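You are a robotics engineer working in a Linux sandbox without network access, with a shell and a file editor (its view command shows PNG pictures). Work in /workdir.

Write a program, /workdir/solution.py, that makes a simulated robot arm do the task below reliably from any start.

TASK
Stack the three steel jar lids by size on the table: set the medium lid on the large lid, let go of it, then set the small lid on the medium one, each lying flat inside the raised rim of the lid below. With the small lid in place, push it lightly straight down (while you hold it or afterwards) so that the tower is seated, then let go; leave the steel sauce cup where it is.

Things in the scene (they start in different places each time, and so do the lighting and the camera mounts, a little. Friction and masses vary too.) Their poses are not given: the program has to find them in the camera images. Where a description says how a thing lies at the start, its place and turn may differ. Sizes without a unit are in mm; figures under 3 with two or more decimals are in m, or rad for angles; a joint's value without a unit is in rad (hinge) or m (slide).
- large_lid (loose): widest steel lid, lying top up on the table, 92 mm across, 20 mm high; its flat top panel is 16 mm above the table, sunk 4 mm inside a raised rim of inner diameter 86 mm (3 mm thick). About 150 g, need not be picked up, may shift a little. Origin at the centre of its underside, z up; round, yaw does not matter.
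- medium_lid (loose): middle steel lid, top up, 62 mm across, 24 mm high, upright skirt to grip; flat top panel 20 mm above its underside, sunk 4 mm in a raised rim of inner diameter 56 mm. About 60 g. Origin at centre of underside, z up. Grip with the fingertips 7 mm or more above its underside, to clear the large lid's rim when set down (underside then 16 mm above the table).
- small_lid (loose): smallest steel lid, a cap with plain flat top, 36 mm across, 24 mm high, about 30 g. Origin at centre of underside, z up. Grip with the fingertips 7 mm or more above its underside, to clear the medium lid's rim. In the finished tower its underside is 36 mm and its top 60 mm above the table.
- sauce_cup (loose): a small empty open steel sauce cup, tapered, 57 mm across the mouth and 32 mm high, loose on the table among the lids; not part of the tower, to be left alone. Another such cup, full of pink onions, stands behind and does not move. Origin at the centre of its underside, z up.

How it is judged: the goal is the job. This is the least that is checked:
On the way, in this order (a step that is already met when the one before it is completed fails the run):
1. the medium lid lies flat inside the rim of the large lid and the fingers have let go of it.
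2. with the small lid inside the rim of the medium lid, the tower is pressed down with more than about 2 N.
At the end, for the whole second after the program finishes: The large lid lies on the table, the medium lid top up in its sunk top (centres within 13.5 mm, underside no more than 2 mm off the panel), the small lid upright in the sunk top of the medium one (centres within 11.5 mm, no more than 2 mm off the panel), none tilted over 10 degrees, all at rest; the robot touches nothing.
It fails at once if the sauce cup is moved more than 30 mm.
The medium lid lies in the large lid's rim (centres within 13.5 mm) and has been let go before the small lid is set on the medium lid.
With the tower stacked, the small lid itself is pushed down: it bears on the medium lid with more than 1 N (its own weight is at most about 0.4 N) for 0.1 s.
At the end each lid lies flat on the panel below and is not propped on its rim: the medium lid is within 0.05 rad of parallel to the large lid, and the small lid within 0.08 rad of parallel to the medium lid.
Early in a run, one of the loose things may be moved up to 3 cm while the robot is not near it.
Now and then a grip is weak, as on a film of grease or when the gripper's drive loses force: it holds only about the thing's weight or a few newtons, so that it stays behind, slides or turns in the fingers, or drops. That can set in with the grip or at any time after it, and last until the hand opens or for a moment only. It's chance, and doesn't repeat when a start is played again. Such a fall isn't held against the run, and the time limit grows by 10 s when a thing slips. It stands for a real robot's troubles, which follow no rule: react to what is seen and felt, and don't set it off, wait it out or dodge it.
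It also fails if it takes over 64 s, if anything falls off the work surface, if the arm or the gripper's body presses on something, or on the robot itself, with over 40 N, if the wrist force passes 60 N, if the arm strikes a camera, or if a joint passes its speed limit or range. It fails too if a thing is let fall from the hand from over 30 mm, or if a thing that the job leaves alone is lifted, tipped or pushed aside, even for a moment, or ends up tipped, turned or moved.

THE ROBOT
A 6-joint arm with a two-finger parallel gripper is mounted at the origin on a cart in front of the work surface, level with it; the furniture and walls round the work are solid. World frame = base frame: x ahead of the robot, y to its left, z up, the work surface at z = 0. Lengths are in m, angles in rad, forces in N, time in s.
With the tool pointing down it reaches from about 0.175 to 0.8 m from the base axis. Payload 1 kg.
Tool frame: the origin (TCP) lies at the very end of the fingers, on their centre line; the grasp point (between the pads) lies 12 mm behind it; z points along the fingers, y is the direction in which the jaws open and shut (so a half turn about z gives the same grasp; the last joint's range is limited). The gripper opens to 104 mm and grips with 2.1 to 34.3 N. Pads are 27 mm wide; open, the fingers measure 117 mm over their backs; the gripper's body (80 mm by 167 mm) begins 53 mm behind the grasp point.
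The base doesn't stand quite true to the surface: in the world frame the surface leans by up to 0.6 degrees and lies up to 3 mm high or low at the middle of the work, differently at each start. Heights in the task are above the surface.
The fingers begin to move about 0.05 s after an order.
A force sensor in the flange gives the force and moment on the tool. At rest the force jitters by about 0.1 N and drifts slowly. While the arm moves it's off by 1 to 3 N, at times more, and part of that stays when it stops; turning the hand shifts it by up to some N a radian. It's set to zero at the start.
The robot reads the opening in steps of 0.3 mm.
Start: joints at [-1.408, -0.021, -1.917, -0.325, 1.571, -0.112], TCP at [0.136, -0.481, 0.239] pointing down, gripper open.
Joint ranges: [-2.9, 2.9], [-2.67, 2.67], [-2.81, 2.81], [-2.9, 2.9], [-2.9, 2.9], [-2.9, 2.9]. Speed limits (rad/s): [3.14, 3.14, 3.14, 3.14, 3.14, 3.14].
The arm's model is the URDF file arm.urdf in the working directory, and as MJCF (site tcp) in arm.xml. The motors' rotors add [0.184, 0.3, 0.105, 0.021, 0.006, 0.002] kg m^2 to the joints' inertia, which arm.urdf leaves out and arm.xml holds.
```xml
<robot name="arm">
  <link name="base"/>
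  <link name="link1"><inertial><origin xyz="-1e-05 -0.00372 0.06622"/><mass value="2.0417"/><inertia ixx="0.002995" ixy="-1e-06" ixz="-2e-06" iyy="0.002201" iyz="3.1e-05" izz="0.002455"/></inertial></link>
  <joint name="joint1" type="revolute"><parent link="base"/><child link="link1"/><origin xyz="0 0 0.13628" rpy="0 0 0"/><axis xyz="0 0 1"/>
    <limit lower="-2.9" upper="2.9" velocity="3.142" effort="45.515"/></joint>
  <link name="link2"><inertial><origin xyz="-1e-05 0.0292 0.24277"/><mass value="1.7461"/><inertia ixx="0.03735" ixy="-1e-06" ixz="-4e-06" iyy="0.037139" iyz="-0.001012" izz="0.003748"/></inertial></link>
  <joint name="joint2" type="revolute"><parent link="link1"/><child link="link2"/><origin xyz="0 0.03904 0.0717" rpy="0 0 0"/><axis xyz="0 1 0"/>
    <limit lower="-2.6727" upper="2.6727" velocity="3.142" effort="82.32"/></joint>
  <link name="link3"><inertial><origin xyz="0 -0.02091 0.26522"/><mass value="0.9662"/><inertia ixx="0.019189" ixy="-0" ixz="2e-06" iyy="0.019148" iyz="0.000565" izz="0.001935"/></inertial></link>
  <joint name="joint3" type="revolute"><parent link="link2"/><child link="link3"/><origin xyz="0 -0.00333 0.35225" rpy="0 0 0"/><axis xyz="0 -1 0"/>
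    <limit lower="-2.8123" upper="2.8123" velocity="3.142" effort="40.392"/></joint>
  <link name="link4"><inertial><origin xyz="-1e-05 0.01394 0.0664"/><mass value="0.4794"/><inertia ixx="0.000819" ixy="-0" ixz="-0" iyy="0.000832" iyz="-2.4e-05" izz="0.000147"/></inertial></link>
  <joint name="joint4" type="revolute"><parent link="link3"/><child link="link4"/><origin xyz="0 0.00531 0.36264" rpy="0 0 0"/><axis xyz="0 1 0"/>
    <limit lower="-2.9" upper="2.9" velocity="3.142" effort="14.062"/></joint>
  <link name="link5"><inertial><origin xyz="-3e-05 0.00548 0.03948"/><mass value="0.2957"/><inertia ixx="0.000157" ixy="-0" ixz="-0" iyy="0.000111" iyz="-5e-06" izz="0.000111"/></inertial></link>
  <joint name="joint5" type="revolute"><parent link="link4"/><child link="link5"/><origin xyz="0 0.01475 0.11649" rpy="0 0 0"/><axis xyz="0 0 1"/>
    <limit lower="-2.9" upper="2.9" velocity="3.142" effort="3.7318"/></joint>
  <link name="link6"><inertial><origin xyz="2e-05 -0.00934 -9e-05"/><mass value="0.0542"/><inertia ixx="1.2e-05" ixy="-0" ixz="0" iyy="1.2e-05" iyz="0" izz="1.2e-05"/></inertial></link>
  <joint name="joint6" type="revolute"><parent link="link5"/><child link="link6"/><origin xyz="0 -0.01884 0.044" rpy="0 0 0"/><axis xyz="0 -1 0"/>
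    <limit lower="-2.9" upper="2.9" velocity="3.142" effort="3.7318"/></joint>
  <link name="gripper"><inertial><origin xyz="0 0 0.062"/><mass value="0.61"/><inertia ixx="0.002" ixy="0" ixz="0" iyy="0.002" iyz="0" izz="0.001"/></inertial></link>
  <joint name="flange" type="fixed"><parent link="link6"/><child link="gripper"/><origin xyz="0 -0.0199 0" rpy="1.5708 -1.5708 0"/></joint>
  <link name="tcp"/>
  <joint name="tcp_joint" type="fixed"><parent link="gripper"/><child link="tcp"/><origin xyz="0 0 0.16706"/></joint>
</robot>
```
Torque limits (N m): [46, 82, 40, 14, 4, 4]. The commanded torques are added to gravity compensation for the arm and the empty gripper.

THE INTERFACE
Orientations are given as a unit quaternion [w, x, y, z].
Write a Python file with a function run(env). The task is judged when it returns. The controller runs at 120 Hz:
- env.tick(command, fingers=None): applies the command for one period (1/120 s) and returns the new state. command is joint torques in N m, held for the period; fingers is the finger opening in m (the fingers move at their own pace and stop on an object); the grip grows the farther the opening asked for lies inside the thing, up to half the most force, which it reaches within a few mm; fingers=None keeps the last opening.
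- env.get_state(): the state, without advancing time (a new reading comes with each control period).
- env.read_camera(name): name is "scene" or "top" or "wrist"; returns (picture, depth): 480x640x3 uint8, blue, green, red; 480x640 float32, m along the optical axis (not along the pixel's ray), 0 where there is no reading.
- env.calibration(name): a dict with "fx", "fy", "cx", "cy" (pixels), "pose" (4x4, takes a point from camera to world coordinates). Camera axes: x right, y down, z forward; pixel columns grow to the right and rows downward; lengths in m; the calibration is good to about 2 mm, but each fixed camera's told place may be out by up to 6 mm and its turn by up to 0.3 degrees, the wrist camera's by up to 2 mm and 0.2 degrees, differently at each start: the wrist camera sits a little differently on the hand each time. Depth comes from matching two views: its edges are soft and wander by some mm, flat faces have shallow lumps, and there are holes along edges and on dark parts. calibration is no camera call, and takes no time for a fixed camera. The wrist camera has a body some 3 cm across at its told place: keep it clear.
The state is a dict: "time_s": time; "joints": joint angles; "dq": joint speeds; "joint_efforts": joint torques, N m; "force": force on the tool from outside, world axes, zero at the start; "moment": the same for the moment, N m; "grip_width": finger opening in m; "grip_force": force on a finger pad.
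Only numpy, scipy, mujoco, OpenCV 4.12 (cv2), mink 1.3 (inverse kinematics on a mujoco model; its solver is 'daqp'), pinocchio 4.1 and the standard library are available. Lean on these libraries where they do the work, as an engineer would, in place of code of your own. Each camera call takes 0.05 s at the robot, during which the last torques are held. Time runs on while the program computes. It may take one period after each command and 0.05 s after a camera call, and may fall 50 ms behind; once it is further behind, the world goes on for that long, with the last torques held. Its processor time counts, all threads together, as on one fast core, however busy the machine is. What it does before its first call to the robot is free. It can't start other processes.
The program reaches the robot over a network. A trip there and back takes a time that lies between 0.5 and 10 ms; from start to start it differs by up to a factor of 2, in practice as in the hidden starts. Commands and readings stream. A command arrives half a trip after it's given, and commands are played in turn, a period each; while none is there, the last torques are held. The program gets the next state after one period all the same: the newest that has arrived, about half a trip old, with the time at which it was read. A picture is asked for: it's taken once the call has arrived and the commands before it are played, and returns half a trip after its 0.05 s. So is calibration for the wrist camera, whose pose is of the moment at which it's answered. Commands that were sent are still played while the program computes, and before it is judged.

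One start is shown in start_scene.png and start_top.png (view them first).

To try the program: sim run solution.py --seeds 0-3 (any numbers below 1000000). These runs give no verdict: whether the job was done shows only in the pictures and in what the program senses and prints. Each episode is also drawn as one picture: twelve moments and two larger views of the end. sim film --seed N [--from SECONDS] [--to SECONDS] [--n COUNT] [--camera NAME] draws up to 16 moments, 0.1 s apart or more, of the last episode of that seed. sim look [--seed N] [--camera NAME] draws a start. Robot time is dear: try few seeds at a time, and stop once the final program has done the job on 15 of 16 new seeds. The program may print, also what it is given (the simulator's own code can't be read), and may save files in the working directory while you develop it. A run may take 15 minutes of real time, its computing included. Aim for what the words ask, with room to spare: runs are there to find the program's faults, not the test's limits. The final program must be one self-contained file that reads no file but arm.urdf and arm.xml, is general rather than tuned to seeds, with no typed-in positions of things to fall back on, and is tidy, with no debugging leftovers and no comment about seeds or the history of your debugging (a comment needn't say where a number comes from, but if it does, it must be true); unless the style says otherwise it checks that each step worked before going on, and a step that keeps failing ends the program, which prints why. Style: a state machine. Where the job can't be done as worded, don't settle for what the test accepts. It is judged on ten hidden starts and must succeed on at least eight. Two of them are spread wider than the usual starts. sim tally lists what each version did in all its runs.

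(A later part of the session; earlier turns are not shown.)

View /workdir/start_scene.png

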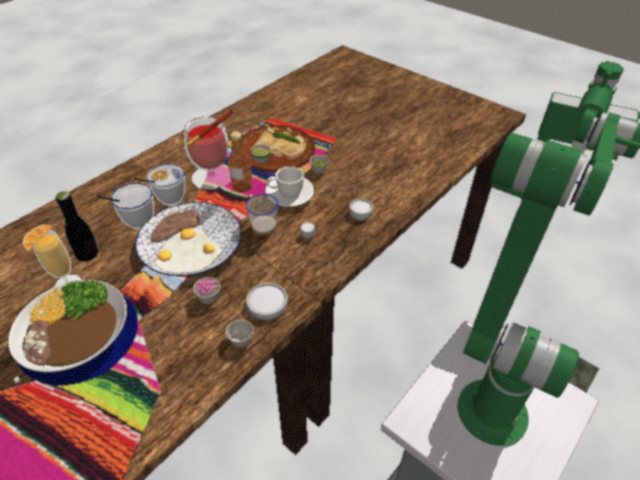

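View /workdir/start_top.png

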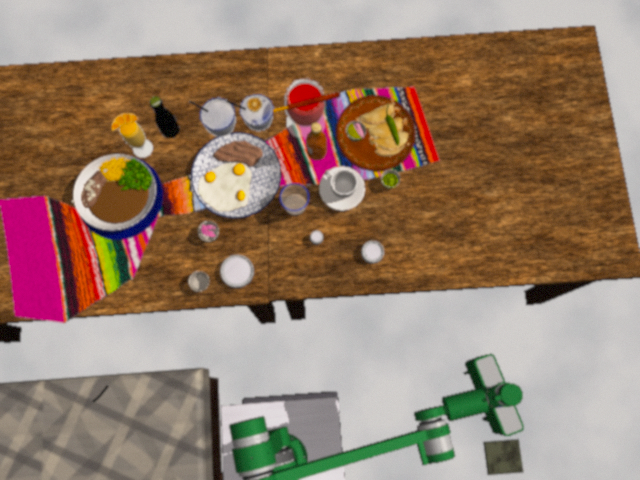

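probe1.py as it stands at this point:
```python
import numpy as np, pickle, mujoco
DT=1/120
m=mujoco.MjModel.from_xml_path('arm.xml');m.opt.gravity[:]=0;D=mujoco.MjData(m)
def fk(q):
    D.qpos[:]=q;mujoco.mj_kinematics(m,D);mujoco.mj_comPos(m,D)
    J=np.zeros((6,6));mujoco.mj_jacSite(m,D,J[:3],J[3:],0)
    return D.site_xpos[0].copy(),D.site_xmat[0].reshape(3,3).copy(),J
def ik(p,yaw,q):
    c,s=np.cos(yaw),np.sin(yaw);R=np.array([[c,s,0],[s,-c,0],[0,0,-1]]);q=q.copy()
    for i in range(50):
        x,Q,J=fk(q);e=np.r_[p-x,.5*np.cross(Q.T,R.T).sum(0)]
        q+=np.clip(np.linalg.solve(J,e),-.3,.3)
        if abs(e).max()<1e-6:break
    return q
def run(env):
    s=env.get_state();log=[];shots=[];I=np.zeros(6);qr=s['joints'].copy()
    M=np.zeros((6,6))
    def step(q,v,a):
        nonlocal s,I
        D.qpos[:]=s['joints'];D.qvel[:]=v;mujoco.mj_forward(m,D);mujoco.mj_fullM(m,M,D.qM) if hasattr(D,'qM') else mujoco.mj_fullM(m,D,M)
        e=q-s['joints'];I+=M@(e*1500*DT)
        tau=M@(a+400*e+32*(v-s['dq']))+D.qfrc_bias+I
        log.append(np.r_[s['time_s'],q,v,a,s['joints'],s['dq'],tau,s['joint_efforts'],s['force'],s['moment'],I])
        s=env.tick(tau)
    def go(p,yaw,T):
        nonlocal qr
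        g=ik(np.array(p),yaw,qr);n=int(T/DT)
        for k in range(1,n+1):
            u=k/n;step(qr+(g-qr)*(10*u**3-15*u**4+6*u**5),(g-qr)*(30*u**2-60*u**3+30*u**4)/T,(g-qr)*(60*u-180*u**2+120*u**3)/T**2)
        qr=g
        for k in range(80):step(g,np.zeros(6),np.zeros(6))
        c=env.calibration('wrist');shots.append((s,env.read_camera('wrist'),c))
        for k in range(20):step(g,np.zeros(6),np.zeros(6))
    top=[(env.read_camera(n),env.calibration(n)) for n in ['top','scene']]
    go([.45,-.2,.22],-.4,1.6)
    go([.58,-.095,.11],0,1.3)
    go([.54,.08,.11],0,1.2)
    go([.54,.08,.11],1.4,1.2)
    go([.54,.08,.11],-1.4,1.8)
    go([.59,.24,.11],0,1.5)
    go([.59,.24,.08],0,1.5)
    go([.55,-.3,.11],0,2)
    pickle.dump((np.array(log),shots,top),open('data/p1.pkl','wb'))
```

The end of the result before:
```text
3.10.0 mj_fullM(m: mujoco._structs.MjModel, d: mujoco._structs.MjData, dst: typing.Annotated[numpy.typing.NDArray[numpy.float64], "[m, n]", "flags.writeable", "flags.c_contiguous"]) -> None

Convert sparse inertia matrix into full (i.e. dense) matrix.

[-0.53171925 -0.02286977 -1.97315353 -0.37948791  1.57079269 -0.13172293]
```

```bash
cd /workdir; sed -i "s/mujoco.mj_fullM(m,M,D.qM) if hasattr(D,'qM') else //" probe1.py; sim run probe1.py --seeds 2; python -c "import matplotlib; print('mpl')"; cat > v1.py <<'E'
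import pickle,numpy as np,cv2
from probe1 import *
np.set_printoptions(precision=4,suppress=True,linewidth=200)
L,shots,top=pickle.load(open('data/p1.pkl','rb'))
out=[]
for s,(im,dep),c in shots:
    x,Q,J=fk(s['joints']);T=np.eye(4);T[:3,:3]=Q;T[:3,3]=x
    X=np.linalg.inv(T)@c['pose'];print(x,X[:3,3],cv2.Rodrigues(X[:3,:3])[0].ravel(),s['force'])
    v,u=np.mgrid[:480,:640]
    P=np.stack([(u-c['cx'])/c['fx']*dep,(v-c['cy'])/c['fy']*dep,dep],-1)@c['pose'][:3,:3].T+c['pose'][:3,3]
    h=cv2.applyColorMap(np.clip((P[...,2]+.01)/.05*255,0,255).astype(np.uint8),cv2.COLORMAP_JET);h[dep==0]=0
    out.append(np.hstack([im,h])[:380])
cv2.imwrite('m.png',np.vstack(out[:4]));cv2.imwrite('t.png',np.vstack(out[4:]))
for r in L[::30]: print('%.2f'%r[0],(r[1:7]-r[19:25])*1000,r[-6:],r[43:46])
E
python v1.py
```

View /workdir/m.png

View /workdir/t.png

```text
seed 2: ran (20.57 s)
  peaks (forces smoothed over 0.04 s; joint_speed as a share of its limit): {'wrist_N': 1.36, 'joint_speed': 1.05}
seed 2 drawn, picture: /workdir/pics/film_2_2.png
1 run
[ 0.4503 -0.2003  0.2202] [ 0.0659 -0.0033 -0.1476] [-0.198  -0.1978  1.5612] [-0.6625  0.8346 -0.306 ]
[ 0.5816 -0.0953  0.1105] [ 0.0659 -0.0033 -0.1476] [-0.198  -0.1978  1.5611] [0.1415 1.8538 0.675 ]
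[0.54   0.08   0.1102] [ 0.0659 -0.0033 -0.1476] [-0.198  -0.1978  1.5612] [-0.7577  1.5688 -0.3956]
[0.54   0.08   0.1102] [ 0.0659 -0.003  -0.1476] [-0.1977 -0.1983  1.5655] [-2.4378  1.1002 -1.0399]
[0.5401 0.08   0.1102] [ 0.0659 -0.0033 -0.1476] [-0.198  -0.1978  1.5611] [-0.315  -0.8018  0.4197]
[0.5897 0.2399 0.1098] [ 0.0659 -0.0033 -0.1476] [-0.198  -0.1978  1.5612] [-0.2473  0.8281 -0.5903]
[0.5904 0.2401 0.0801] [ 0.0659 -0.0033 -0.1476] [-0.198  -0.1978  1.5612] [-0.9108  2.2068  0.5755]
[ 0.5498 -0.3     0.1099] [ 0.0659 -0.0033 -0.1476] [-0.198  -0.1978  1.5612] [-1.0678  1.7042 -0.3552]
0.00 [ 0.0012 -0.     -0.0001 -0.0001 -0.     -0.    ] [ 0. -0. -0.  0.  0. -0.] [0. 0. 0.]
0.35 [ 3.1852 -0.1463 -1.6944 -1.9786  0.8814 -2.7304] [ 0.6769 -0.0312 -0.0848  0.0085  0.0408 -0.0023] [-1.5907 -1.0574 -0.6629]
0.60 [  1.2212  -0.7057  -5.4326 -11.0701  -2.6742  -5.8179] [ 1.0264  0.1473 -0.6876  0.0399  0.0536 -0.0082] [-1.4727 -0.1754 -0.6468]
0.85 [  0.9828  -1.6834  -5.3876 -18.5444  -4.3427 -11.0955] [ 1.2821 -0.1275 -1.035  -0.1336  0.0471 -0.0197] [ 0.0506  0.0096 -0.0227]
1.10 [ -0.5641  -2.7077  -2.8034  -5.1405  -9.3611 -15.8222] [ 1.1363 -0.766  -1.1379 -0.2908  0.007  -0.0376] [0.4535 0.1919 0.2151]
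1.35 [ -0.2084  -1.6724  -0.541    2.1285  -8.0585 -12.7154] [ 1.1448 -1.4688 -1.1544 -0.3149 -0.0399 -0.058 ] [-0.8591  1.1051 -1.3948]
1.60 [-1.4475 -0.5181  0.336   2.8878  1.4795 -3.3699] [ 0.9256 -1.6998 -1.1363 -0.2883 -0.0665 -0.0679] [-0.0879  1.3399 -0.1671]
1.85 [-1.3532 -0.218   0.3942  2.8017  3.8886  2.7684] [ 0.6719 -1.7533 -1.1179 -0.2566 -0.0641 -0.0671] [-0.5661  0.6904 -0.6304]
2.10 [-1.347  -0.2078  0.3956  2.8021  3.88    3.7452] [ 0.4251 -1.7599 -1.1147 -0.2209 -0.0586 -0.0619] [-0.4333  0.5489 -0.3768]
2.35 [-1.3534 -0.1981  0.3926  2.8198  3.8814  3.7409] [ 0.1781 -1.766  -1.1118 -0.1852 -0.0532 -0.0565] [-0.5648  0.9588 -0.4257]
2.65 [-0.8684  0.5352  0.7068  2.3635  3.8889  3.52  ] [-0.0602 -1.7533 -1.1103 -0.1492 -0.0472 -0.0511] [-0.5078  0.9021 -0.4251]
2.90 [ 4.3837 12.5155 14.3749 -2.0511  3.7605 -9.7891] [ 0.6417  0.1834 -0.6921 -0.1906  0.0212 -0.0545] [-1.6946  2.0237 -0.7842]
3.15 [  0.913    5.3925   6.6182  -2.5419  -0.3077 -19.9353] [ 0.88    1.8673  0.6663 -0.3756  0.0516 -0.0755] [0.6009 0.4512 1.0783]
3.40 [ -1.2198   1.5998   1.1767  -3.3684  -3.5412 -16.9885] [ 0.8493  2.49    1.0516 -0.4673  0.0445 -0.1019] [-0.2743  1.323   0.0758]
3.65 [ 0.7623 -0.5358  0.4855  4.9356 -5.0028  2.1911] [ 0.5957  2.6066  1.1055 -0.4636  0.01   -0.1111] [-0.4932  0.9173 -0.5729]
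3.90 [ 0.1031 -1.3914  0.5629  9.7136 -4.8859 18.938 ] [ 0.6588  2.3926  1.0649 -0.3564 -0.0115 -0.0958] [-0.8595  1.5655  0.5534]
4.15 [ 0.0265 -1.3924  0.5648  9.7025 -4.855  20.5536] [ 0.6212  2.1521  1.0085 -0.2292 -0.037  -0.0691] [-0.7918  1.6355  0.5714]
4.40 [ 0.0242 -1.3924  0.5702  9.6947 -2.0633 20.5525] [ 0.5963  1.9113  0.9523 -0.1021 -0.0564 -0.0422] [-0.1014  1.7516  0.3705]
4.70 [ 0.018  -1.387   0.5662  9.7026 -0.1513 20.5545] [ 0.6098  1.6708  0.8962  0.025  -0.0607 -0.0153] [-0.1647  1.7717  0.9144]
4.95 [ 2.025  -4.5161 -3.8694  7.8901  5.2675 29.3287] [ 0.933   1.2718  0.7424  0.1558 -0.0431  0.0138] [-0.7085  0.8482 -0.4452]
5.20 [ -1.4136  -9.7338 -13.2522  -5.4554   4.9452  57.8992] [ 0.9778 -0.8508 -0.3477  0.2383 -0.0273  0.0726] [-0.3807  1.056  -1.548 ]
5.45 [ -2.7392  -1.3298  -6.1461 -20.9999   2.4789  61.3866] [ 0.8124 -1.9931 -0.9977  0.1069 -0.0213  0.156 ] [-0.7774  1.1145 -0.8011]
5.70 [  0.6627   0.8171  -2.8157 -16.9405   0.9148  14.1919] [ 0.6851 -2.1362 -1.1163 -0.1782 -0.0224  0.2098] [0.0183 1.6818 0.2479]
5.95 [ -0.2957   0.484    0.2201  -1.5855   1.0932 -45.0843] [ 0.7189 -2.0606 -1.104  -0.2856 -0.016   0.1863] [-0.9285  1.7114 -0.3655]
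6.20 [ -0.3985   0.4794   0.7247   1.4775   1.1432 -59.5654] [ 0.6425 -1.9305 -1.0615 -0.2759 -0.0147  0.1124] [-0.0755  1.813  -0.3445]
6.45 [ -0.4009   0.4823   0.7358   1.4736   1.149  -59.5599] [ 0.5636 -1.7866 -1.0248 -0.2549 -0.0136  0.0345] [-0.4558  1.4968 -0.0778]
6.75 [ -0.397    0.4904   0.7331   1.4776   1.1388 -43.082 ] [ 0.4827 -1.642  -0.9888 -0.2338 -0.0125 -0.0368] [ 0.0849  1.7061 -0.414 ]
7.00 [ -0.3971   0.4836   0.7292   1.4801   1.1352 -32.9717] [ 0.3933 -1.498  -0.9524 -0.2128 -0.0115 -0.0797] [-0.155   1.3737 -0.0534]
7.25 [  -0.4014    0.4827    0.7358    1.4715    1.1214 -142.9219] [ 0.3221 -1.3535 -0.9162 -0.1918 -0.0105 -0.1854] [-1.5333  1.207   0.0918]
7.50 [  -0.3964    0.4896    0.7278    1.4717    1.1015 -233.1582] [ 0.2966 -1.2088 -0.88   -0.1707 -0.0095 -0.4497] [-0.9177  1.7405 -0.479 ]
7.75 [  -0.3929    0.4836    0.7323    1.458     1.0663 -106.297 ] [ 0.2659 -1.065  -0.8431 -0.1499 -0.0087 -0.6967] [-2.1227  1.5954 -1.3574]
8.00 [ -0.405    0.4835   0.7348   1.4442   1.0604 157.6615] [ 0.152  -0.9216 -0.8058 -0.1294 -0.008  -0.6578] [-2.4044  1.1266  0.3757]
8.25 [ -0.3979   0.4834   0.7354   1.4484   1.0655 257.4899] [-0.0383 -0.7788 -0.7681 -0.1092 -0.0074 -0.3555] [-3.1061  1.3027 -0.2194]
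8.50 [ -0.4035   0.4774   0.7333   1.4486   1.0636 207.2526] [-0.2331 -0.6365 -0.7303 -0.089  -0.0067 -0.0379] [-2.1754  0.5477 -0.5553]
8.81 [-0.3999  0.4822  0.7348  1.4538  1.0657 52.068 ] [-0.3892 -0.4936 -0.6927 -0.0687 -0.006   0.1455] [-1.8715  0.2931  0.0392]
9.06 [ -0.4014   0.4834   0.7291   1.4518   1.0652 -15.2443] [-0.4957 -0.3503 -0.6553 -0.0482 -0.0054  0.1595] [-2.4228  1.3339  0.0438]
9.31 [-0.1221  0.4863  0.7313  1.4547  1.098  52.138 ] [-0.582  -0.2081 -0.6185 -0.0277 -0.0037  0.1699] [-2.0715  1.5426 -0.222 ]
9.56 [  0.2484   0.4837   0.7281   1.4607   1.0774 198.978 ] [-0.5962 -0.0719 -0.5861 -0.0064  0.0035  0.337 ] [-1.3565  1.2182  0.0327]
9.81 [  0.4431   0.4819   0.7334   1.4797   1.1417 269.3299] [-0.6009  0.0616 -0.5556  0.0152  0.0135  0.6608] [-0.767   0.9248 -1.3801]
10.06 [  0.4503   0.485    0.7304   1.4741   1.1675 172.9169] [-0.5689  0.1936 -0.5262  0.0371  0.0252  0.9668] [-0.0091  0.6361  1.3174]
10.31 [  0.5073   0.4811   0.7291   1.4673   4.0038 -54.1906] [-0.4563  0.3253 -0.4966  0.0589  0.0429  1.0458] [ 0.8464 -0.7823 -0.8525]
10.56 [   0.4413    0.4841    0.7348    1.4604    0.2971 -278.498 ] [-0.2582  0.4564 -0.4667  0.0806  0.0588  0.8139] [-0.4116 -0.8896 -0.3474]
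10.81 [   0.4507    0.4814    0.7324    1.4545   -1.1291 -343.7196] [-0.0345  0.5869 -0.4363  0.102   0.0612  0.3832] [-0.0902 -0.2481 -0.221 ]
11.06 [   0.4433    0.4839    0.736     1.4544   -1.2384 -238.8042] [ 0.1713  0.7173 -0.4058  0.1233  0.0603 -0.0126] [-0.5508 -0.8652 -0.0772]
11.31 [  0.4434   0.481    0.7337   1.4581  -1.2359 -68.4263] [ 0.3192  0.8482 -0.3756  0.1448  0.0593 -0.2102] [-0.6236 -1.0455  0.3926]
11.61 [ 0.45    0.4769  0.7269  1.4643 -1.2356 53.1071] [ 0.4078  0.9795 -0.3456  0.1664  0.0584 -0.2031] [-0.5659  0.0802 -0.5834]
11.86 [ 3.8354  4.6596  8.4726  4.6305 -3.631  43.4063] [ 0.7405  1.3637 -0.0351  0.1695  0.0684 -0.1266] [-0.2796 -0.9349 -0.2097]
12.11 [  0.0037   2.0264   6.7361  14.3066  -4.3197 -62.3205] [ 0.8739  2.0032  0.8382  0.21    0.0599 -0.139 ] [-0.4854 -0.0992 -0.9188]
12.36 [   0.0733    0.7585    2.9099    7.5469   -4.3925 -141.7407] [ 0.8316  2.2795  1.1873  0.321   0.0374 -0.2835] [-0.068   1.2839  0.3544]
12.61 [  -2.11      0.3024    0.4127    0.3525   -8.7466 -105.2895] [ 0.5505  2.433   1.2888  0.3591  0.0008 -0.4589] [-0.285   0.8223 -0.3742]
12.86 [ 1.0037 -0.2059 -1.3145 -3.7448 -8.1166 32.2975] [ 0.5577  2.4438  1.2487  0.3392 -0.0362 -0.5084] [-0.2782  2.8879  0.1211]
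13.11 [  0.2684  -0.3465  -1.5869  -4.5943  -2.8092 157.2719] [ 0.6499  2.3689  1.1376  0.2947 -0.0573 -0.3724] [-0.1999  1.1578 -0.0424]
13.36 [  0.1215  -0.342   -1.5893  -4.5817  -0.2522 170.4766] [ 0.6319  2.2833  1.0387  0.2459 -0.0611 -0.1509] [-1.0427  1.2826  0.1108]
13.61 [  0.1188  -0.3373  -1.5916  -4.577   -0.0883 114.6988] [ 0.6266  2.1978  0.9402  0.1969 -0.06    0.0422] [-0.8399  1.1178 -0.441 ]
13.91 [-0.1379 -0.3396 -1.6004 -4.5631 -0.0459 15.4697] [ 0.6195  2.1141  0.8421  0.1479 -0.06    0.1288] [-0.3563  1.3919 -0.2868]
14.16 [ -0.1426   0.0913  -1.8366  -5.2158   0.1781 -23.0797] [ 0.5833  2.0711  0.7276  0.1014 -0.0623  0.119 ] [0.2456 1.4643 0.1212]
14.41 [ -0.1395   0.0073  -4.4208 -13.7101   0.6853 -29.0845] [ 0.5629  2.237   0.4438  0.0362 -0.0612  0.0825] [-0.0237  1.3939  0.2898]
14.66 [ -0.1697  -1.058   -9.8484 -25.3467   0.7221 -29.0819] [ 0.5683  2.3255 -0.1484 -0.1495 -0.0596  0.0444] [0.2061 2.4109 0.5237]
14.91 [ -0.1646  -0.4467  -4.5136 -11.9554   0.7175 -29.0852] [ 0.5807  2.3561 -0.8511 -0.3014 -0.0583  0.0064] [-0.9165  1.6141  0.0457]
15.16 [ -0.1649  -0.1985  -0.4726   0.1209   0.7072 -28.4708] [ 0.5571  2.3758 -1.0477 -0.3359 -0.057  -0.0315] [-1.2816  2.1112  0.1196]
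15.41 [ -0.1645  -0.2122   0.4741   3.3368   0.7043 -15.532 ] [ 0.5215  2.3659 -1.0696 -0.302  -0.0556 -0.0609] [-0.1306  1.6718  0.5036]
15.66 [-0.1695 -0.2844  0.5258  3.2908  0.7084 -1.8055] [ 0.4795  2.3128 -1.044  -0.2643 -0.0543 -0.0713] [-0.6497  1.9586  0.407 ]
15.91 [-0.1661 -0.2831  0.5251  3.2992  0.7003  4.6498] [ 0.4334  2.2512 -1.0138 -0.2277 -0.053  -0.0684] [-0.6536  2.2333  0.4802]
16.16 [-0.1704 -0.2835  0.5252  3.2914  0.7003  5.2458] [ 0.386   2.1893 -0.9835 -0.1912 -0.0517 -0.0616] [-0.8894  2.2559  0.6332]
16.46 [-0.6133 -0.3256  0.5122  3.3205  1.0323  4.802 ] [ 0.3247  2.1266 -0.9526 -0.1547 -0.0509 -0.0547] [-1.0319  2.1779  0.2835]
16.71 [ -2.2523  -2.752   -0.0289   5.2017   5.8479 -16.2465] [-0.3769  1.7656 -0.8273 -0.1381 -0.0613 -0.0586] [-1.5581  1.8719 -0.7068]
16.96 [ -1.4686  -8.0977  -1.9231  12.1591   5.9239 -53.8424] [-0.8052 -0.3412 -0.3267 -0.1991 -0.0558 -0.1045] [ 0.4037  3.2707 -0.717 ]
17.21 [ -1.1131  -5.0375  -3.1919  20.7597   6.064  -77.7525] [-1.016  -1.9183 -0.5604 -0.0054 -0.0428 -0.1939] [-1.6126  3.0246 -1.0501]
17.46 [ -0.4979  -1.4082  -0.2804   9.2207   6.187  -65.5816] [-1.1038 -2.3024 -0.9453  0.242  -0.0214 -0.2915] [-0.3793  1.4066 -2.216 ]
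17.71 [ -0.5508  -0.1574  -0.1644   0.4919   9.4194 -14.8636] [-0.7303 -2.3821 -1.0385  0.3067  0.0304 -0.3477] [-0.3859 -0.1114 -1.2451]
17.96 [-0.3353  0.1749 -0.2205 -1.7072  4.9298 42.6275] [-0.9043 -2.3545 -1.0464  0.2957  0.0614 -0.3276] [-0.9926  1.0814 -0.1872]
18.21 [ 0.5825  0.2371 -0.1081 -1.56   -2.0005 85.7986] [-0.8418 -2.3007 -1.0575  0.2772  0.0698 -0.2396] [-0.2335  1.4058  0.0428]
18.46 [ 0.337   0.1569 -0.0916 -1.267  -6.8215 92.3042] [-0.7252 -2.2754 -1.0573  0.2612  0.0589 -0.1201] [-0.3797  2.2095  0.1994]
18.71 [ 1.3203  0.1553 -0.0494 -1.276  -6.7438 83.0131] [-0.9648 -2.2451 -1.0479  0.2442  0.0192 -0.0016] [-0.5338  1.8771  0.048 ]
18.96 [ 0.9335  0.162  -0.033  -1.2746 -7.3372 40.4386] [-0.5067 -2.2483 -1.0466  0.2282  0.0072  0.0794] [-0.2434  3.0607 -0.0858]
19.26 [ 1.1478  0.1691 -0.0362 -1.2642 -5.1526 -4.7624] [-0.2077 -2.2399 -1.0412  0.2116 -0.006   0.0972] [-0.6821  1.5008 -0.0338]
Traceback (most recent call last):
  File "<string>", line 1, in <module>
    import matplotlib; print('mpl')
    ^^^^^^^^^^^^^^^^^
ModuleNotFoundError: No module named 'matplotlib'
```

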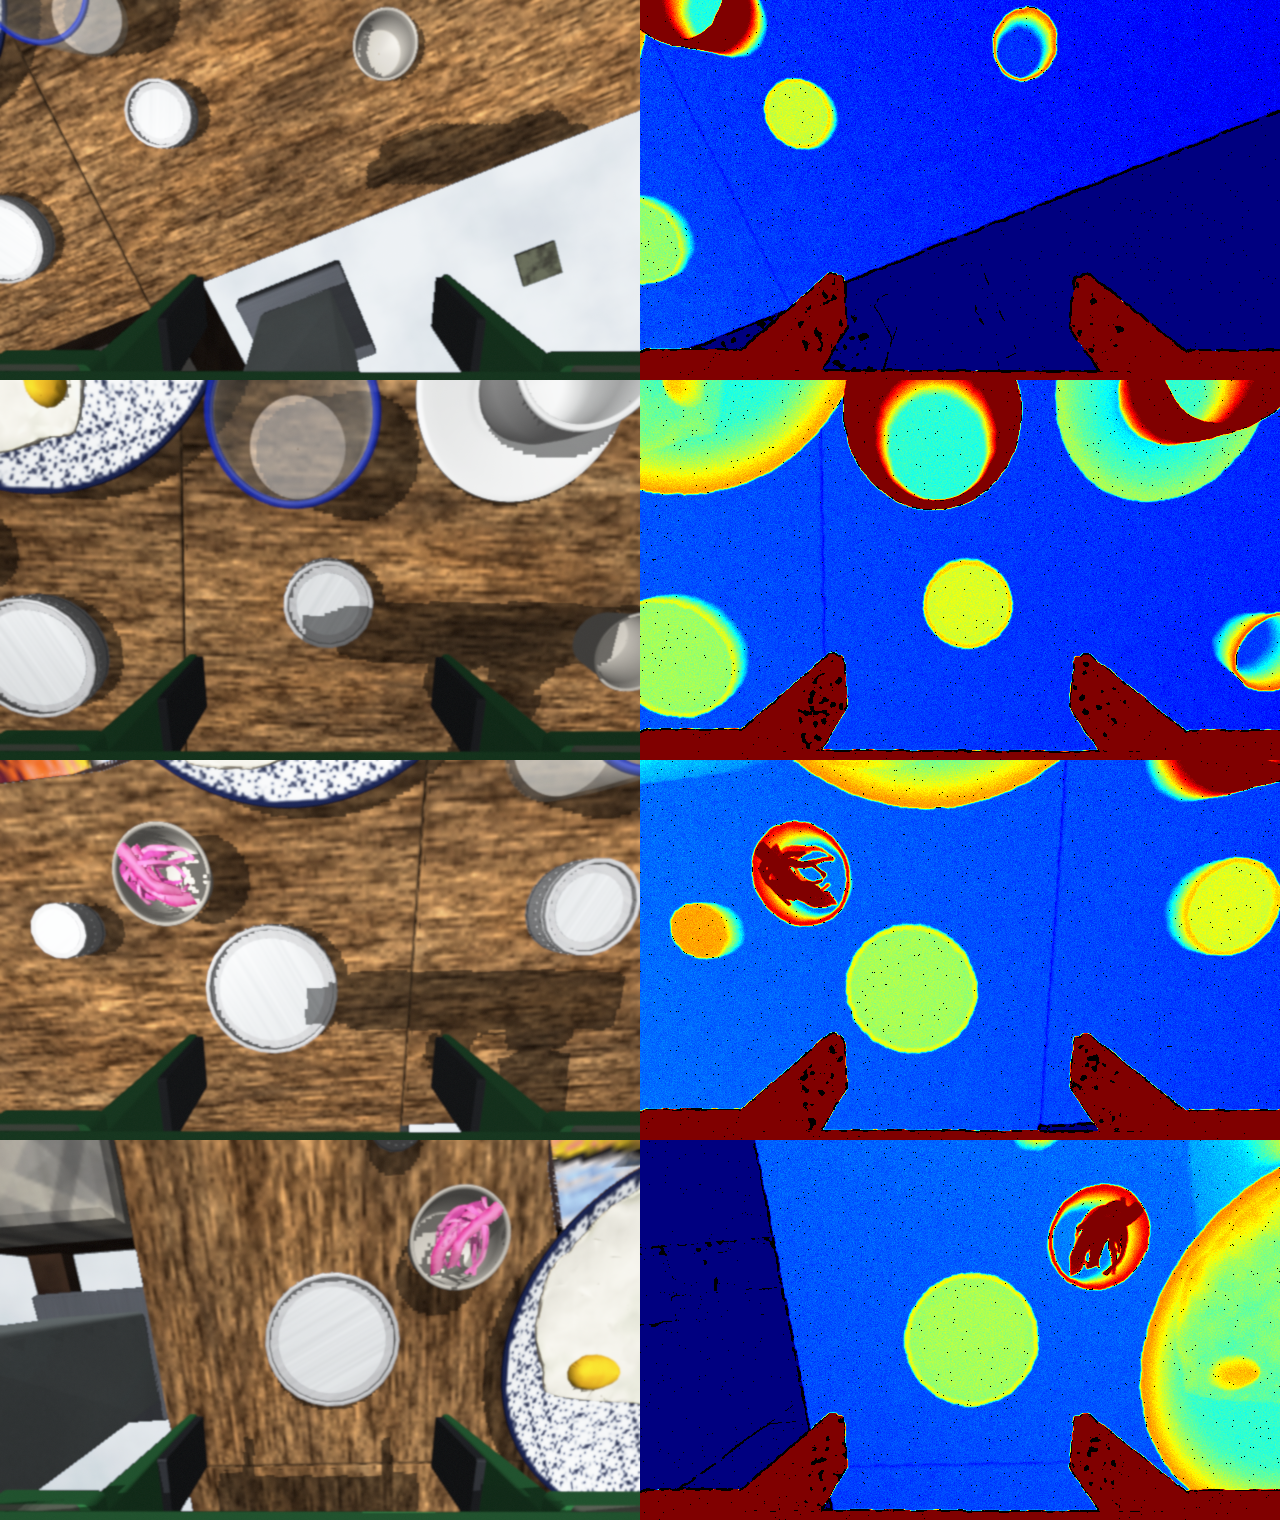

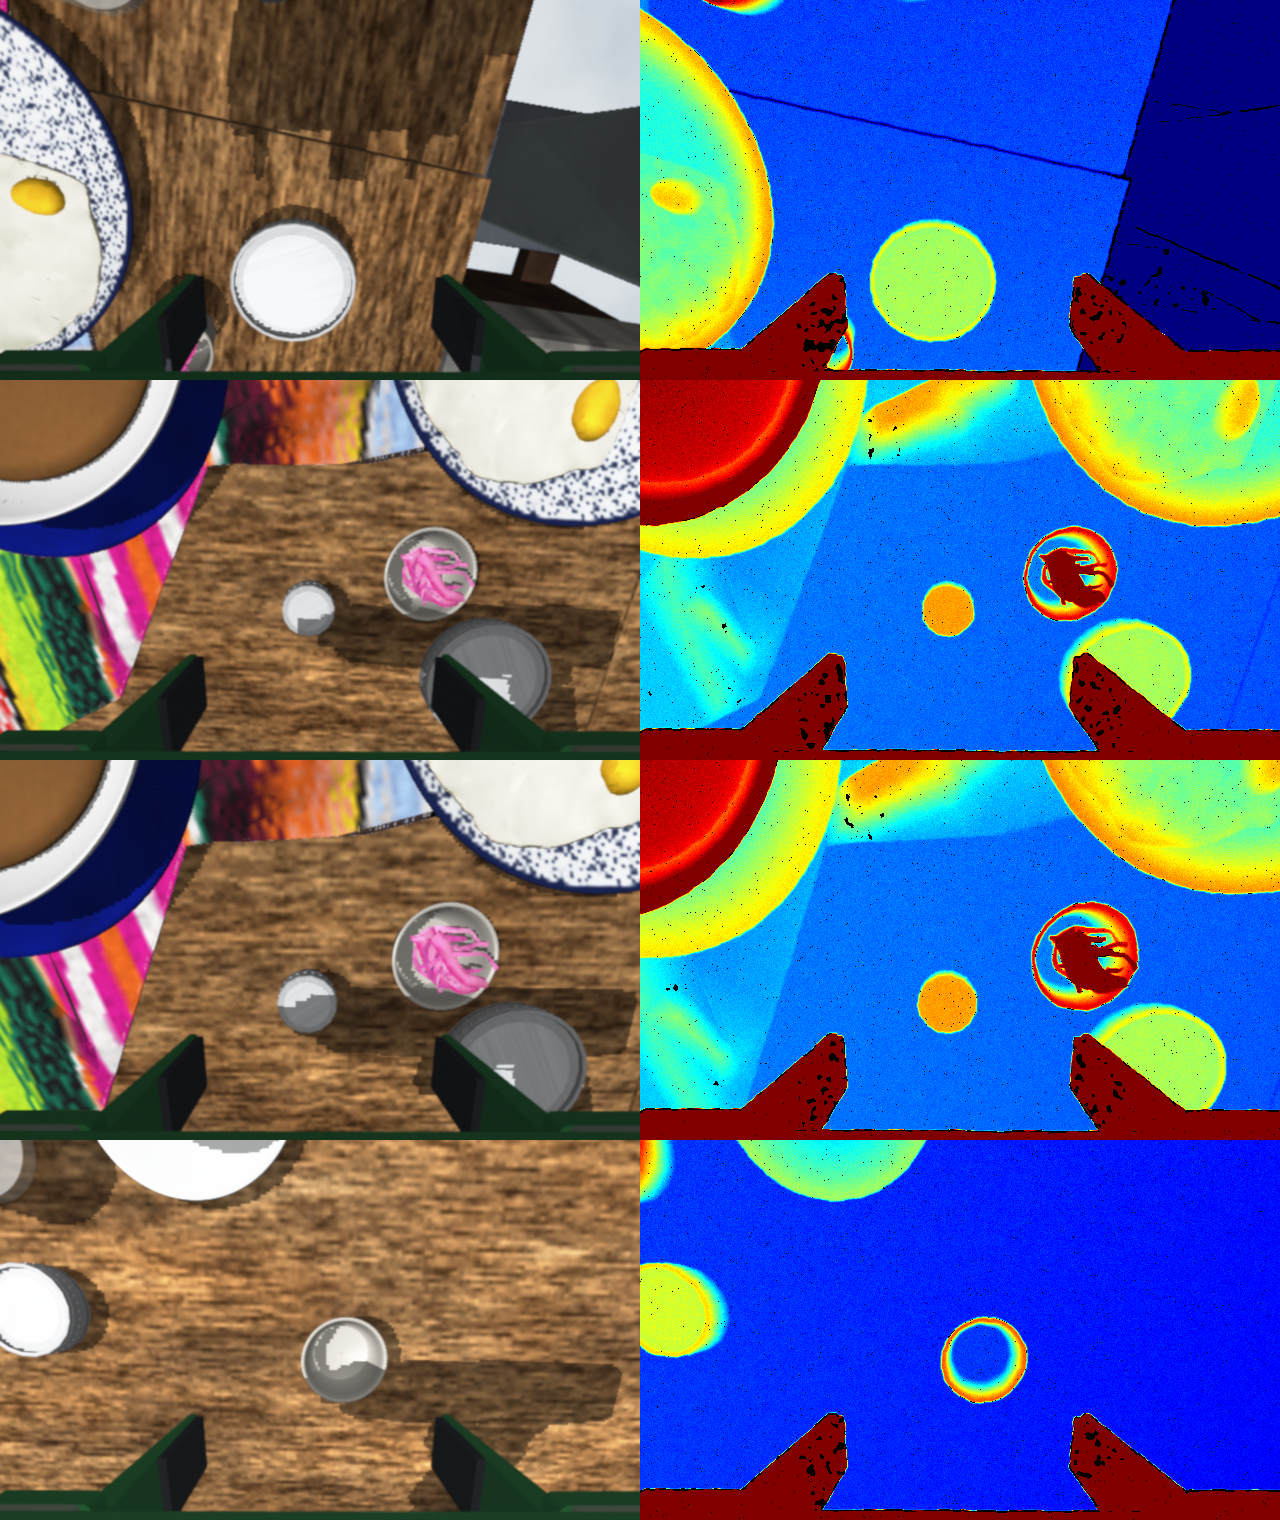

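```bash
cd /workdir; cat > v2.py <<'E'
import pickle,numpy as np,cv2
from probe1 import *
from scipy.signal import savgol_filter as sg
np.set_printoptions(precision=4,suppress=True,linewidth=200)
L,shots,top=pickle.load(open('data/p1.pkl','rb'))
t=L[:,0];q=L[:,19:25];dq=L[:,25:31];tau=L[:,31:37];eff=L[:,37:43]
print(np.unique(np.round(np.diff(t),4),return_counts=True))
a=sg(dq,9,2,deriv=1,delta=DT,axis=0)
F=[];G=[];M=np.zeros((6,6))
mg=mujoco.MjModel.from_xml_path('arm.xml');Dg=mujoco.MjData(mg)
for i in range(len(t)):
    D.qpos[:]=q[i];D.qvel[:]=dq[i];mujoco.mj_forward(m,D);mujoco.mj_fullM(m,D,M)
    F.append(tau[max(i-1,0)]-M@a[i]-D.qfrc_bias)
    Dg.qpos[:]=q[i];mujoco.mj_forward(mg,Dg);G.append(Dg.qfrc_bias.copy())
F=np.array(F);G=np.array(G);print(M)
for lag in range(4): print(lag,np.std(np.diff((eff-G)[lag:]-tau[:len(t)-lag],axis=0),axis=0))
img=np.full((800,1500,3),255,np.uint8)
for j in range(6):
    k=abs(dq[:,j])>.02
    A=np.c_[np.sign(dq[k,j]),dq[k,j],np.ones(k.sum()),np.sign(dq[k,j])*abs(G[k,j])]
    c=np.linalg.lstsq(A[:,:3],F[k,j],rcond=None)[0];c2=np.linalg.lstsq(A,F[k,j],rcond=None)[0];print(j,c,np.std(A[:,:3]@c-F[k,j]),c2,np.std(A@c2-F[k,j]))
    vx=abs(dq[:,j]).max();fx=abs(F[:,j]).max()
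    ox,oy=250+500*(j%3),200+400*(j//3)
    cv2.line(img,(ox-240,oy),(ox+240,oy),(0,0,0));cv2.putText(img,'%.2f %.2f'%(vx,fx),(ox-240,oy-170),0,.6,(0,0,0))
    for v,f in zip(dq[:,j],F[:,j]):cv2.circle(img,(int(ox+v/vx*240),int(oy-f/fx*190)),1,(255,0,0))
cv2.imwrite('m.png',img)
print(L[1020:1040,43:46]);print(L[1020:1030,19:31])
E
python v2.py
```

View /workdir/m.png

```text
(array([0.0083, 0.0084, 0.0583, 0.0584, 0.0666, 0.1083]), array([1494,  748,    4,    3,    1,    1]))
[[ 0.8965 -0.0343 -0.0216  0.0035  0.0383 -0.001 ]
 [-0.0343  1.1459 -0.4276  0.1145 -0.0002  0.    ]
 [-0.0216 -0.4276  0.5528 -0.1035  0.0001 -0.    ]
 [ 0.0035  0.1145 -0.1035  0.0564 -0.      0.    ]
 [ 0.0383 -0.0002  0.0001 -0.      0.0142  0.    ]
 [-0.001   0.     -0.      0.      0.      0.0035]]
0 [0.0926 0.1118 0.0743 0.032  0.0288 0.0273]
1 [0.1822 0.0459 0.0332 0.0293 0.0289 0.0273]
2 [0.1915 0.1091 0.0736 0.0313 0.0296 0.0273]
3 [0.1709 0.0949 0.0588 0.0317 0.0301 0.0273]
0 [ 0.6396  1.1444 -0.0038] 0.2538789990994699 [ 0.6396  1.1444 -0.0038  0.    ] 0.2538789990994699
1 [2.2627 0.8508 0.0019] 0.12118449419737354 [ 1.1138  1.4037 -0.0043  0.0824] 0.06728342556118153
2 [1.084  0.7419 0.0009] 0.05121194524368563 [0.5607 0.8232 0.0003 0.0623] 0.04400949718099393
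3 [0.2585 0.8821 0.0005] 0.01019006607814839 [ 0.7043  0.8841  0.0013 -0.2464] 0.010139784746852037
4 [ 0.0975 -1.2627 -0.0026] 0.03725975220907096 [ 0.1112 -1.1589 -0.0023 -6.6377] 0.0356511520068609
5 [ 0.0531  0.4896 -0.0001] 0.007995849932478382 [   0.0519    0.4899   -0.     8338.2513] 0.007934728558101971
[[-1.8715  0.2931  0.0392]
 [-1.9462  0.6203 -0.267 ]
 [-2.1582  0.8369 -0.2265]
 [-2.4547  0.755   0.2593]
 [-2.5323  1.1143  0.4865]
 [-2.5044  1.4483  0.1585]
 [-2.5109  1.2855  0.0809]
 [-2.2433  1.5844  0.4702]
 [-1.9313  1.3385 -0.3273]
 [-2.2854  1.4728 -0.2765]
 [-2.2891  1.6008 -0.0891]
 [-1.8411  1.7041 -0.3797]
 [-2.2847  1.4514 -0.2514]
 [-2.2167  1.1804 -0.5301]
 [-2.1918  1.4278 -0.6313]
 [-1.8955  1.6841 -0.6069]
 [-2.188   1.5559 -0.6641]
 [-2.3737  1.6069 -0.8637]
 [-2.5764  1.6631 -0.6872]
 [-2.2938  1.5385 -0.8366]]
[[ 0.0451  0.2924 -1.9636 -0.6864  1.5697 -1.4073  0.0007  0.0003 -0.0016 -0.0002 -0.0007  0.2783]
 [ 0.0451  0.2924 -1.9636 -0.6864  1.5697 -1.4033 -0.0003  0.001  -0.0005 -0.0012  0.0008  0.2881]
 [ 0.0451  0.2924 -1.9636 -0.6864  1.5697 -1.4001 -0.0005 -0.0001  0.001   0.0007  0.0013  0.2905]
 [ 0.0451  0.2924 -1.9636 -0.6864  1.5697 -1.3971 -0.0009  0.0012  0.0004  0.0011  0.0003  0.2712]
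 [ 0.0451  0.2924 -1.9636 -0.6864  1.5697 -1.3941 -0.0007 -0.0013  0.0009 -0.0009  0.0005  0.2612]
 [ 0.0451  0.2924 -1.9636 -0.6864  1.5697 -1.3911  0.0005  0.0012 -0.     -0.0001  0.0011  0.2518]
 [ 0.0451  0.2924 -1.9636 -0.6864  1.5697 -1.3881 -0.0021 -0.0027  0.0002  0.0002  0.0003  0.2514]
 [ 0.0451  0.2924 -1.9636 -0.6864  1.5697 -1.3851 -0.001   0.0003  0.0004 -0.0009 -0.0004  0.2626]
 [ 0.0451  0.2924 -1.9636 -0.6864  1.5697 -1.3823 -0.0006 -0.0008  0.0005  0.0005 -0.0023  0.2474]
 [ 0.0451  0.2924 -1.9636 -0.6864  1.5697 -1.3795  0.0008  0.0001 -0.0001  0.0013 -0.0013  0.2421]]
```

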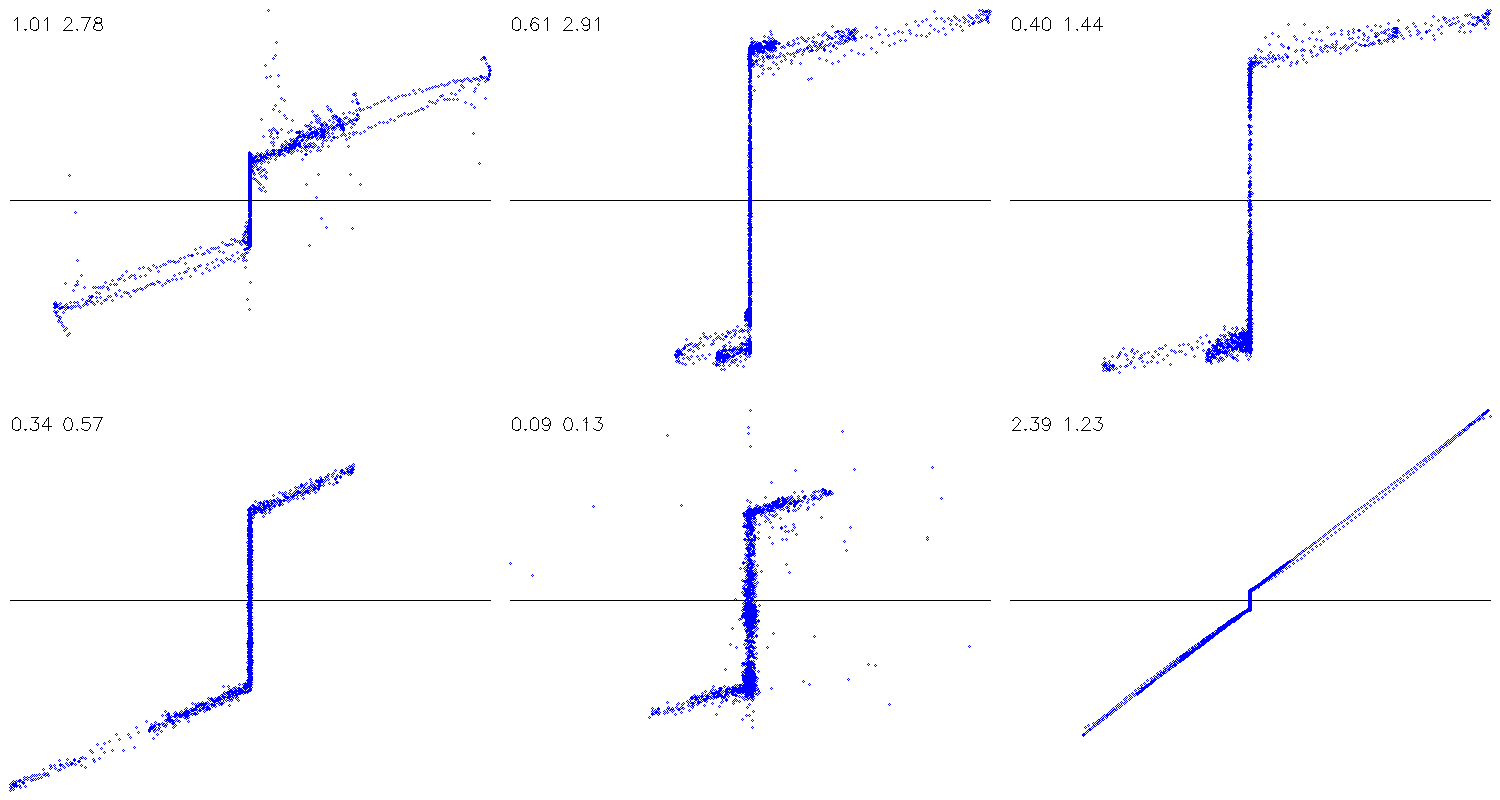

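```bash
cd /workdir; cat >> v2.py <<'E'
print('----')
fd=np.diff(q,axis=0)/np.diff(t)[:,None];mid=(dq[1:]+dq[:-1])/2
ok=np.diff(t)<.01
for j in range(6):
    k=ok&(abs(fd[:,j])>.02);print(j,np.polyfit(fd[k,j],mid[k,j],1),abs(fd[ok,j]).max(),np.std(fd[k,j]-mid[k,j]))
    A=np.c_[np.sign(fd[k,j]),fd[k,j]];print('   ',np.linalg.lstsq(A,F[1:][k,j],rcond=None)[0])
print(np.c_[t,dq[:,0],tau[:,0],L[:,7],dq[:,4],tau[:,4]][:70])
print(np.c_[t,L[:,43:46]][510:600:2])
E
python v2.py | sed -n '/----/,$p'
```

```text
----
0 [0.9753 0.0001] 1.0486941326871149 0.018545335953137992
    [0.6512 1.095 ]
1 [0.9838 0.0001] 0.6182301014468551 0.003732796014094459
    [2.2627 0.8418]
2 [ 0.977 -0.   ] 0.41003824239222053 0.004385045846533017
    [1.0823 0.7307]
3 [ 0.9109 -0.0001] 0.3759699156281944 0.012958622274994055
    [0.2543 0.8229]
4 [ 0.1288 -0.0004] 0.28820665236300863 0.060796035007648665
    [ 0.0577 -0.4621]
5 [ 0.7256 -0.0004] 3.307718010261099 0.27730372296578315
    [0.0538 0.3549]
[[ 0.     -0.0007  0.0816  0.0004  0.0013  0.0037]
 [ 0.1083 -0.0006  0.181   0.0017 -0.0018  0.0112]
 [ 0.1167 -0.0007  0.2816  0.0039  0.0007  0.0153]
 [ 0.125  -0.0009  0.4053  0.0068  0.0003  0.0213]
 [ 0.1333 -0.0016  0.5688  0.0105 -0.0001  0.0296]
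 [ 0.1417  0.0027  0.6527  0.015  -0.0004  0.0347]
 [ 0.15   -0.0019  0.9314  0.0202 -0.0009  0.0496]
 [ 0.1583  0.0087  0.9399  0.0261  0.0002  0.0503]
 [ 0.1667  0.0156  1.0472  0.0327  0.0008  0.0559]
 [ 0.175   0.0282  1.0634  0.0399  0.0007  0.0573]
 [ 0.1833  0.0406  1.1143  0.0478 -0.0015  0.0612]
 [ 0.1917  0.0496  1.2527  0.0563  0.0001  0.0682]
 [ 0.2     0.0677  1.2551  0.0653 -0.001   0.0688]
 [ 0.2083  0.0843  1.3044  0.0749 -0.0001  0.0715]
 [ 0.2167  0.0991  1.4248  0.085  -0.0004  0.0778]
 [ 0.225   0.1174  1.4986  0.0956  0.0077  0.0787]
 [ 0.2333  0.0904  2.4494  0.1067  0.0172  0.1244]
 [ 0.2417  0.0712  3.1951  0.1183  0.0083  0.1782]
 [ 0.25    0.1134  2.815   0.1303 -0.0634  0.1985]
 [ 0.2583  0.1217  2.9315  0.1427  0.0003  0.1746]
 [ 0.2667  0.1448  2.7375  0.1555  0.0711  0.1302]
 [ 0.275   0.1773  2.4129  0.1687  0.069   0.1125]
 [ 0.2833  0.1979  2.3281  0.1822  0.0374  0.1197]
 [ 0.2917  0.2134  2.3202  0.196   0.028   0.1214]
 [ 0.3     0.2332  2.2189  0.2102  0.0211  0.1181]
 [ 0.3083  0.251   2.1547  0.2246  0.0188  0.1147]
 [ 0.3167  0.2602  2.2448  0.2393  0.0151  0.1203]
 [ 0.325   0.2799  2.143   0.2543  0.0127  0.1154]
 [ 0.3333  0.2942  2.1464  0.2694  0.0075  0.1171]
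 [ 0.3417  0.3096  2.1203  0.2848  0.009   0.1145]
 [ 0.35    0.3221  2.1497  0.3004  0.0126  0.114 ]
 [ 0.3583  0.335   2.1802  0.3161  0.0108  0.116 ]
 [ 0.3667  0.35    2.178   0.332   0.0092  0.116 ]
 [ 0.375   0.3658  2.1616  0.348   0.0088  0.1147]
 [ 0.3833  0.3751  2.2654  0.3641  0.0092  0.1194]
 [ 0.3917  0.3938  2.1983  0.3803  0.011   0.1147]
 [ 0.4     0.4049  2.2863  0.3966  0.0062  0.1205]
 [ 0.4083  0.4198  2.2901  0.413   0.0109  0.1182]
 [ 0.4167  0.433   2.3389  0.4293  0.0095  0.1206]
 [ 0.425   0.4479  2.3549  0.4458  0.0121  0.1196]
 [ 0.4333  0.4632  2.3633  0.4622  0.0098  0.1203]
 [ 0.4417  0.4775  2.3951  0.4786  0.0112  0.1205]
 [ 0.45    0.4934  2.3944  0.495   0.0115  0.1195]
 [ 0.4583  0.5063  2.449   0.5114  0.0102  0.1223]
 [ 0.4667  0.5217  2.4603  0.5277  0.0126  0.1208]
 [ 0.475   0.5362  2.4927  0.5439  0.0125  0.1216]
 [ 0.4833  0.5504  2.5197  0.56    0.0133  0.1219]
 [ 0.4917  0.564   2.5623  0.5761  0.0134  0.1231]
 [ 0.5     0.5821  2.5181  0.592   0.0127  0.12  ]
 [ 0.5083  0.5962  2.543   0.6079  0.0133  0.1202]
 [ 0.5167  0.6104  2.5716  0.6236  0.0132  0.1204]
 [ 0.525   0.6258  2.5626  0.6391  0.0137  0.1189]
 [ 0.5333  0.6405  2.5693  0.6544  0.0133  0.1185]
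 [ 0.5417  0.6553  2.5773  0.6696  0.0118  0.1183]
 [ 0.55    0.6681  2.6092  0.6846  0.0119  0.1188]
 [ 0.5583  0.6855  2.5507  0.6994  0.0153  0.1134]
 [ 0.5667  0.6972  2.6082  0.714   0.0119  0.1163]
 [ 0.575   0.7134  2.5646  0.7284  0.0129  0.1125]
 [ 0.5833  0.7264  2.5689  0.7425  0.0147  0.1111]
 [ 0.5917  0.7401  2.5737  0.7564  0.0096  0.1121]
 [ 0.6     0.7533  2.5717  0.77    0.0105  0.1105]
 [ 0.6083  0.7664  2.5621  0.7834  0.01    0.1093]
 [ 0.6167  0.78    2.5484  0.7964  0.0097  0.1074]
 [ 0.625   0.7917  2.5555  0.8092  0.0084  0.1071]
 [ 0.6333  0.8062  2.5092  0.8217  0.0088  0.1033]
 [ 0.6417  0.8181  2.5025  0.8339  0.0089  0.1016]
 [ 0.65    0.8289  2.5064  0.8458  0.0082  0.1011]
 [ 0.6583  0.8396  2.5098  0.8573  0.0093  0.0997]
 [ 0.6667  0.8528  2.4599  0.8686  0.0066  0.0972]
 [ 0.675   0.8623  2.4724  0.8794  0.0034  0.098 ]]
[[ 4.4    -0.1014  1.7516  0.3705]
 [ 4.4167  0.1302  1.5009  0.907 ]
 [ 4.4333 -0.0595  1.6762  0.6184]
 [ 4.45    0.0125  1.8747  0.7856]
 [ 4.4667 -0.0813  1.974   0.5931]
 [ 4.4833 -0.1972  1.7977  0.784 ]
 [ 4.5    -0.0526  2.2703  0.7676]
 [ 4.5167 -0.1352  1.702   0.7234]
 [ 4.5333 -0.1714  2.0125  0.8343]
 [ 4.55    0.1415  1.8538  0.675 ]
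 [ 4.6167  0.1703  1.8132  0.8478]
 [ 4.6333  0.0169  1.8989  0.6224]
 [ 4.65    0.2547  1.6935  0.6096]
 [ 4.6667  0.0835  1.8947  0.7721]
 [ 4.6833 -0.0404  1.6674  0.7312]
 [ 4.7    -0.1647  1.7717  0.9144]
 [ 4.7167  0.1984  1.759   0.8139]
 [ 4.7333  0.1712  1.9887  1.0419]
 [ 4.75   -0.1986  1.9562  0.6688]
 [ 4.7667 -0.0416  2.0936  0.7692]
 [ 4.7833  0.1181  1.8685  0.7743]
 [ 4.8     0.0465  1.8508  0.7991]
 [ 4.8167  0.2183  2.0151  0.6853]
 [ 4.8333  0.3786  1.9144  0.8278]
 [ 4.85    0.2678  1.8828  0.4342]
 [ 4.8667  0.1003  1.7022  0.6109]
 [ 4.8833  0.3547  1.4838  0.8162]
 [ 4.9    -0.1531  0.8994  0.3546]
 [ 4.9167 -0.555  -0.6455  0.2171]
 [ 4.9333 -0.8718  0.7699 -0.0033]
 [ 4.95   -0.7085  0.8482 -0.4452]
 [ 4.9667 -1.2187  0.4765 -0.2358]
 [ 4.9833 -0.6705  0.6773 -1.8296]
 [ 5.     -1.1834  1.0447 -2.2579]
 [ 5.0167 -1.0429  1.6117 -1.1458]
 [ 5.0333 -1.2908  1.057  -1.5523]
 [ 5.05   -1.2511  0.9303 -0.5656]
 [ 5.0667 -0.571   0.6738 -0.88  ]
 [ 5.0833  0.2937  0.956  -1.699 ]
 [ 5.1     0.6074 -0.0143 -1.7169]
 [ 5.1167 -0.5642  0.0285 -1.0771]
 [ 5.1333 -0.7946  0.0997 -0.4989]
 [ 5.15   -0.9408  0.0735 -0.5644]
 [ 5.1667 -0.8388  0.574  -0.998 ]
 [ 5.1833 -0.4507  0.504  -1.3799]]
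```

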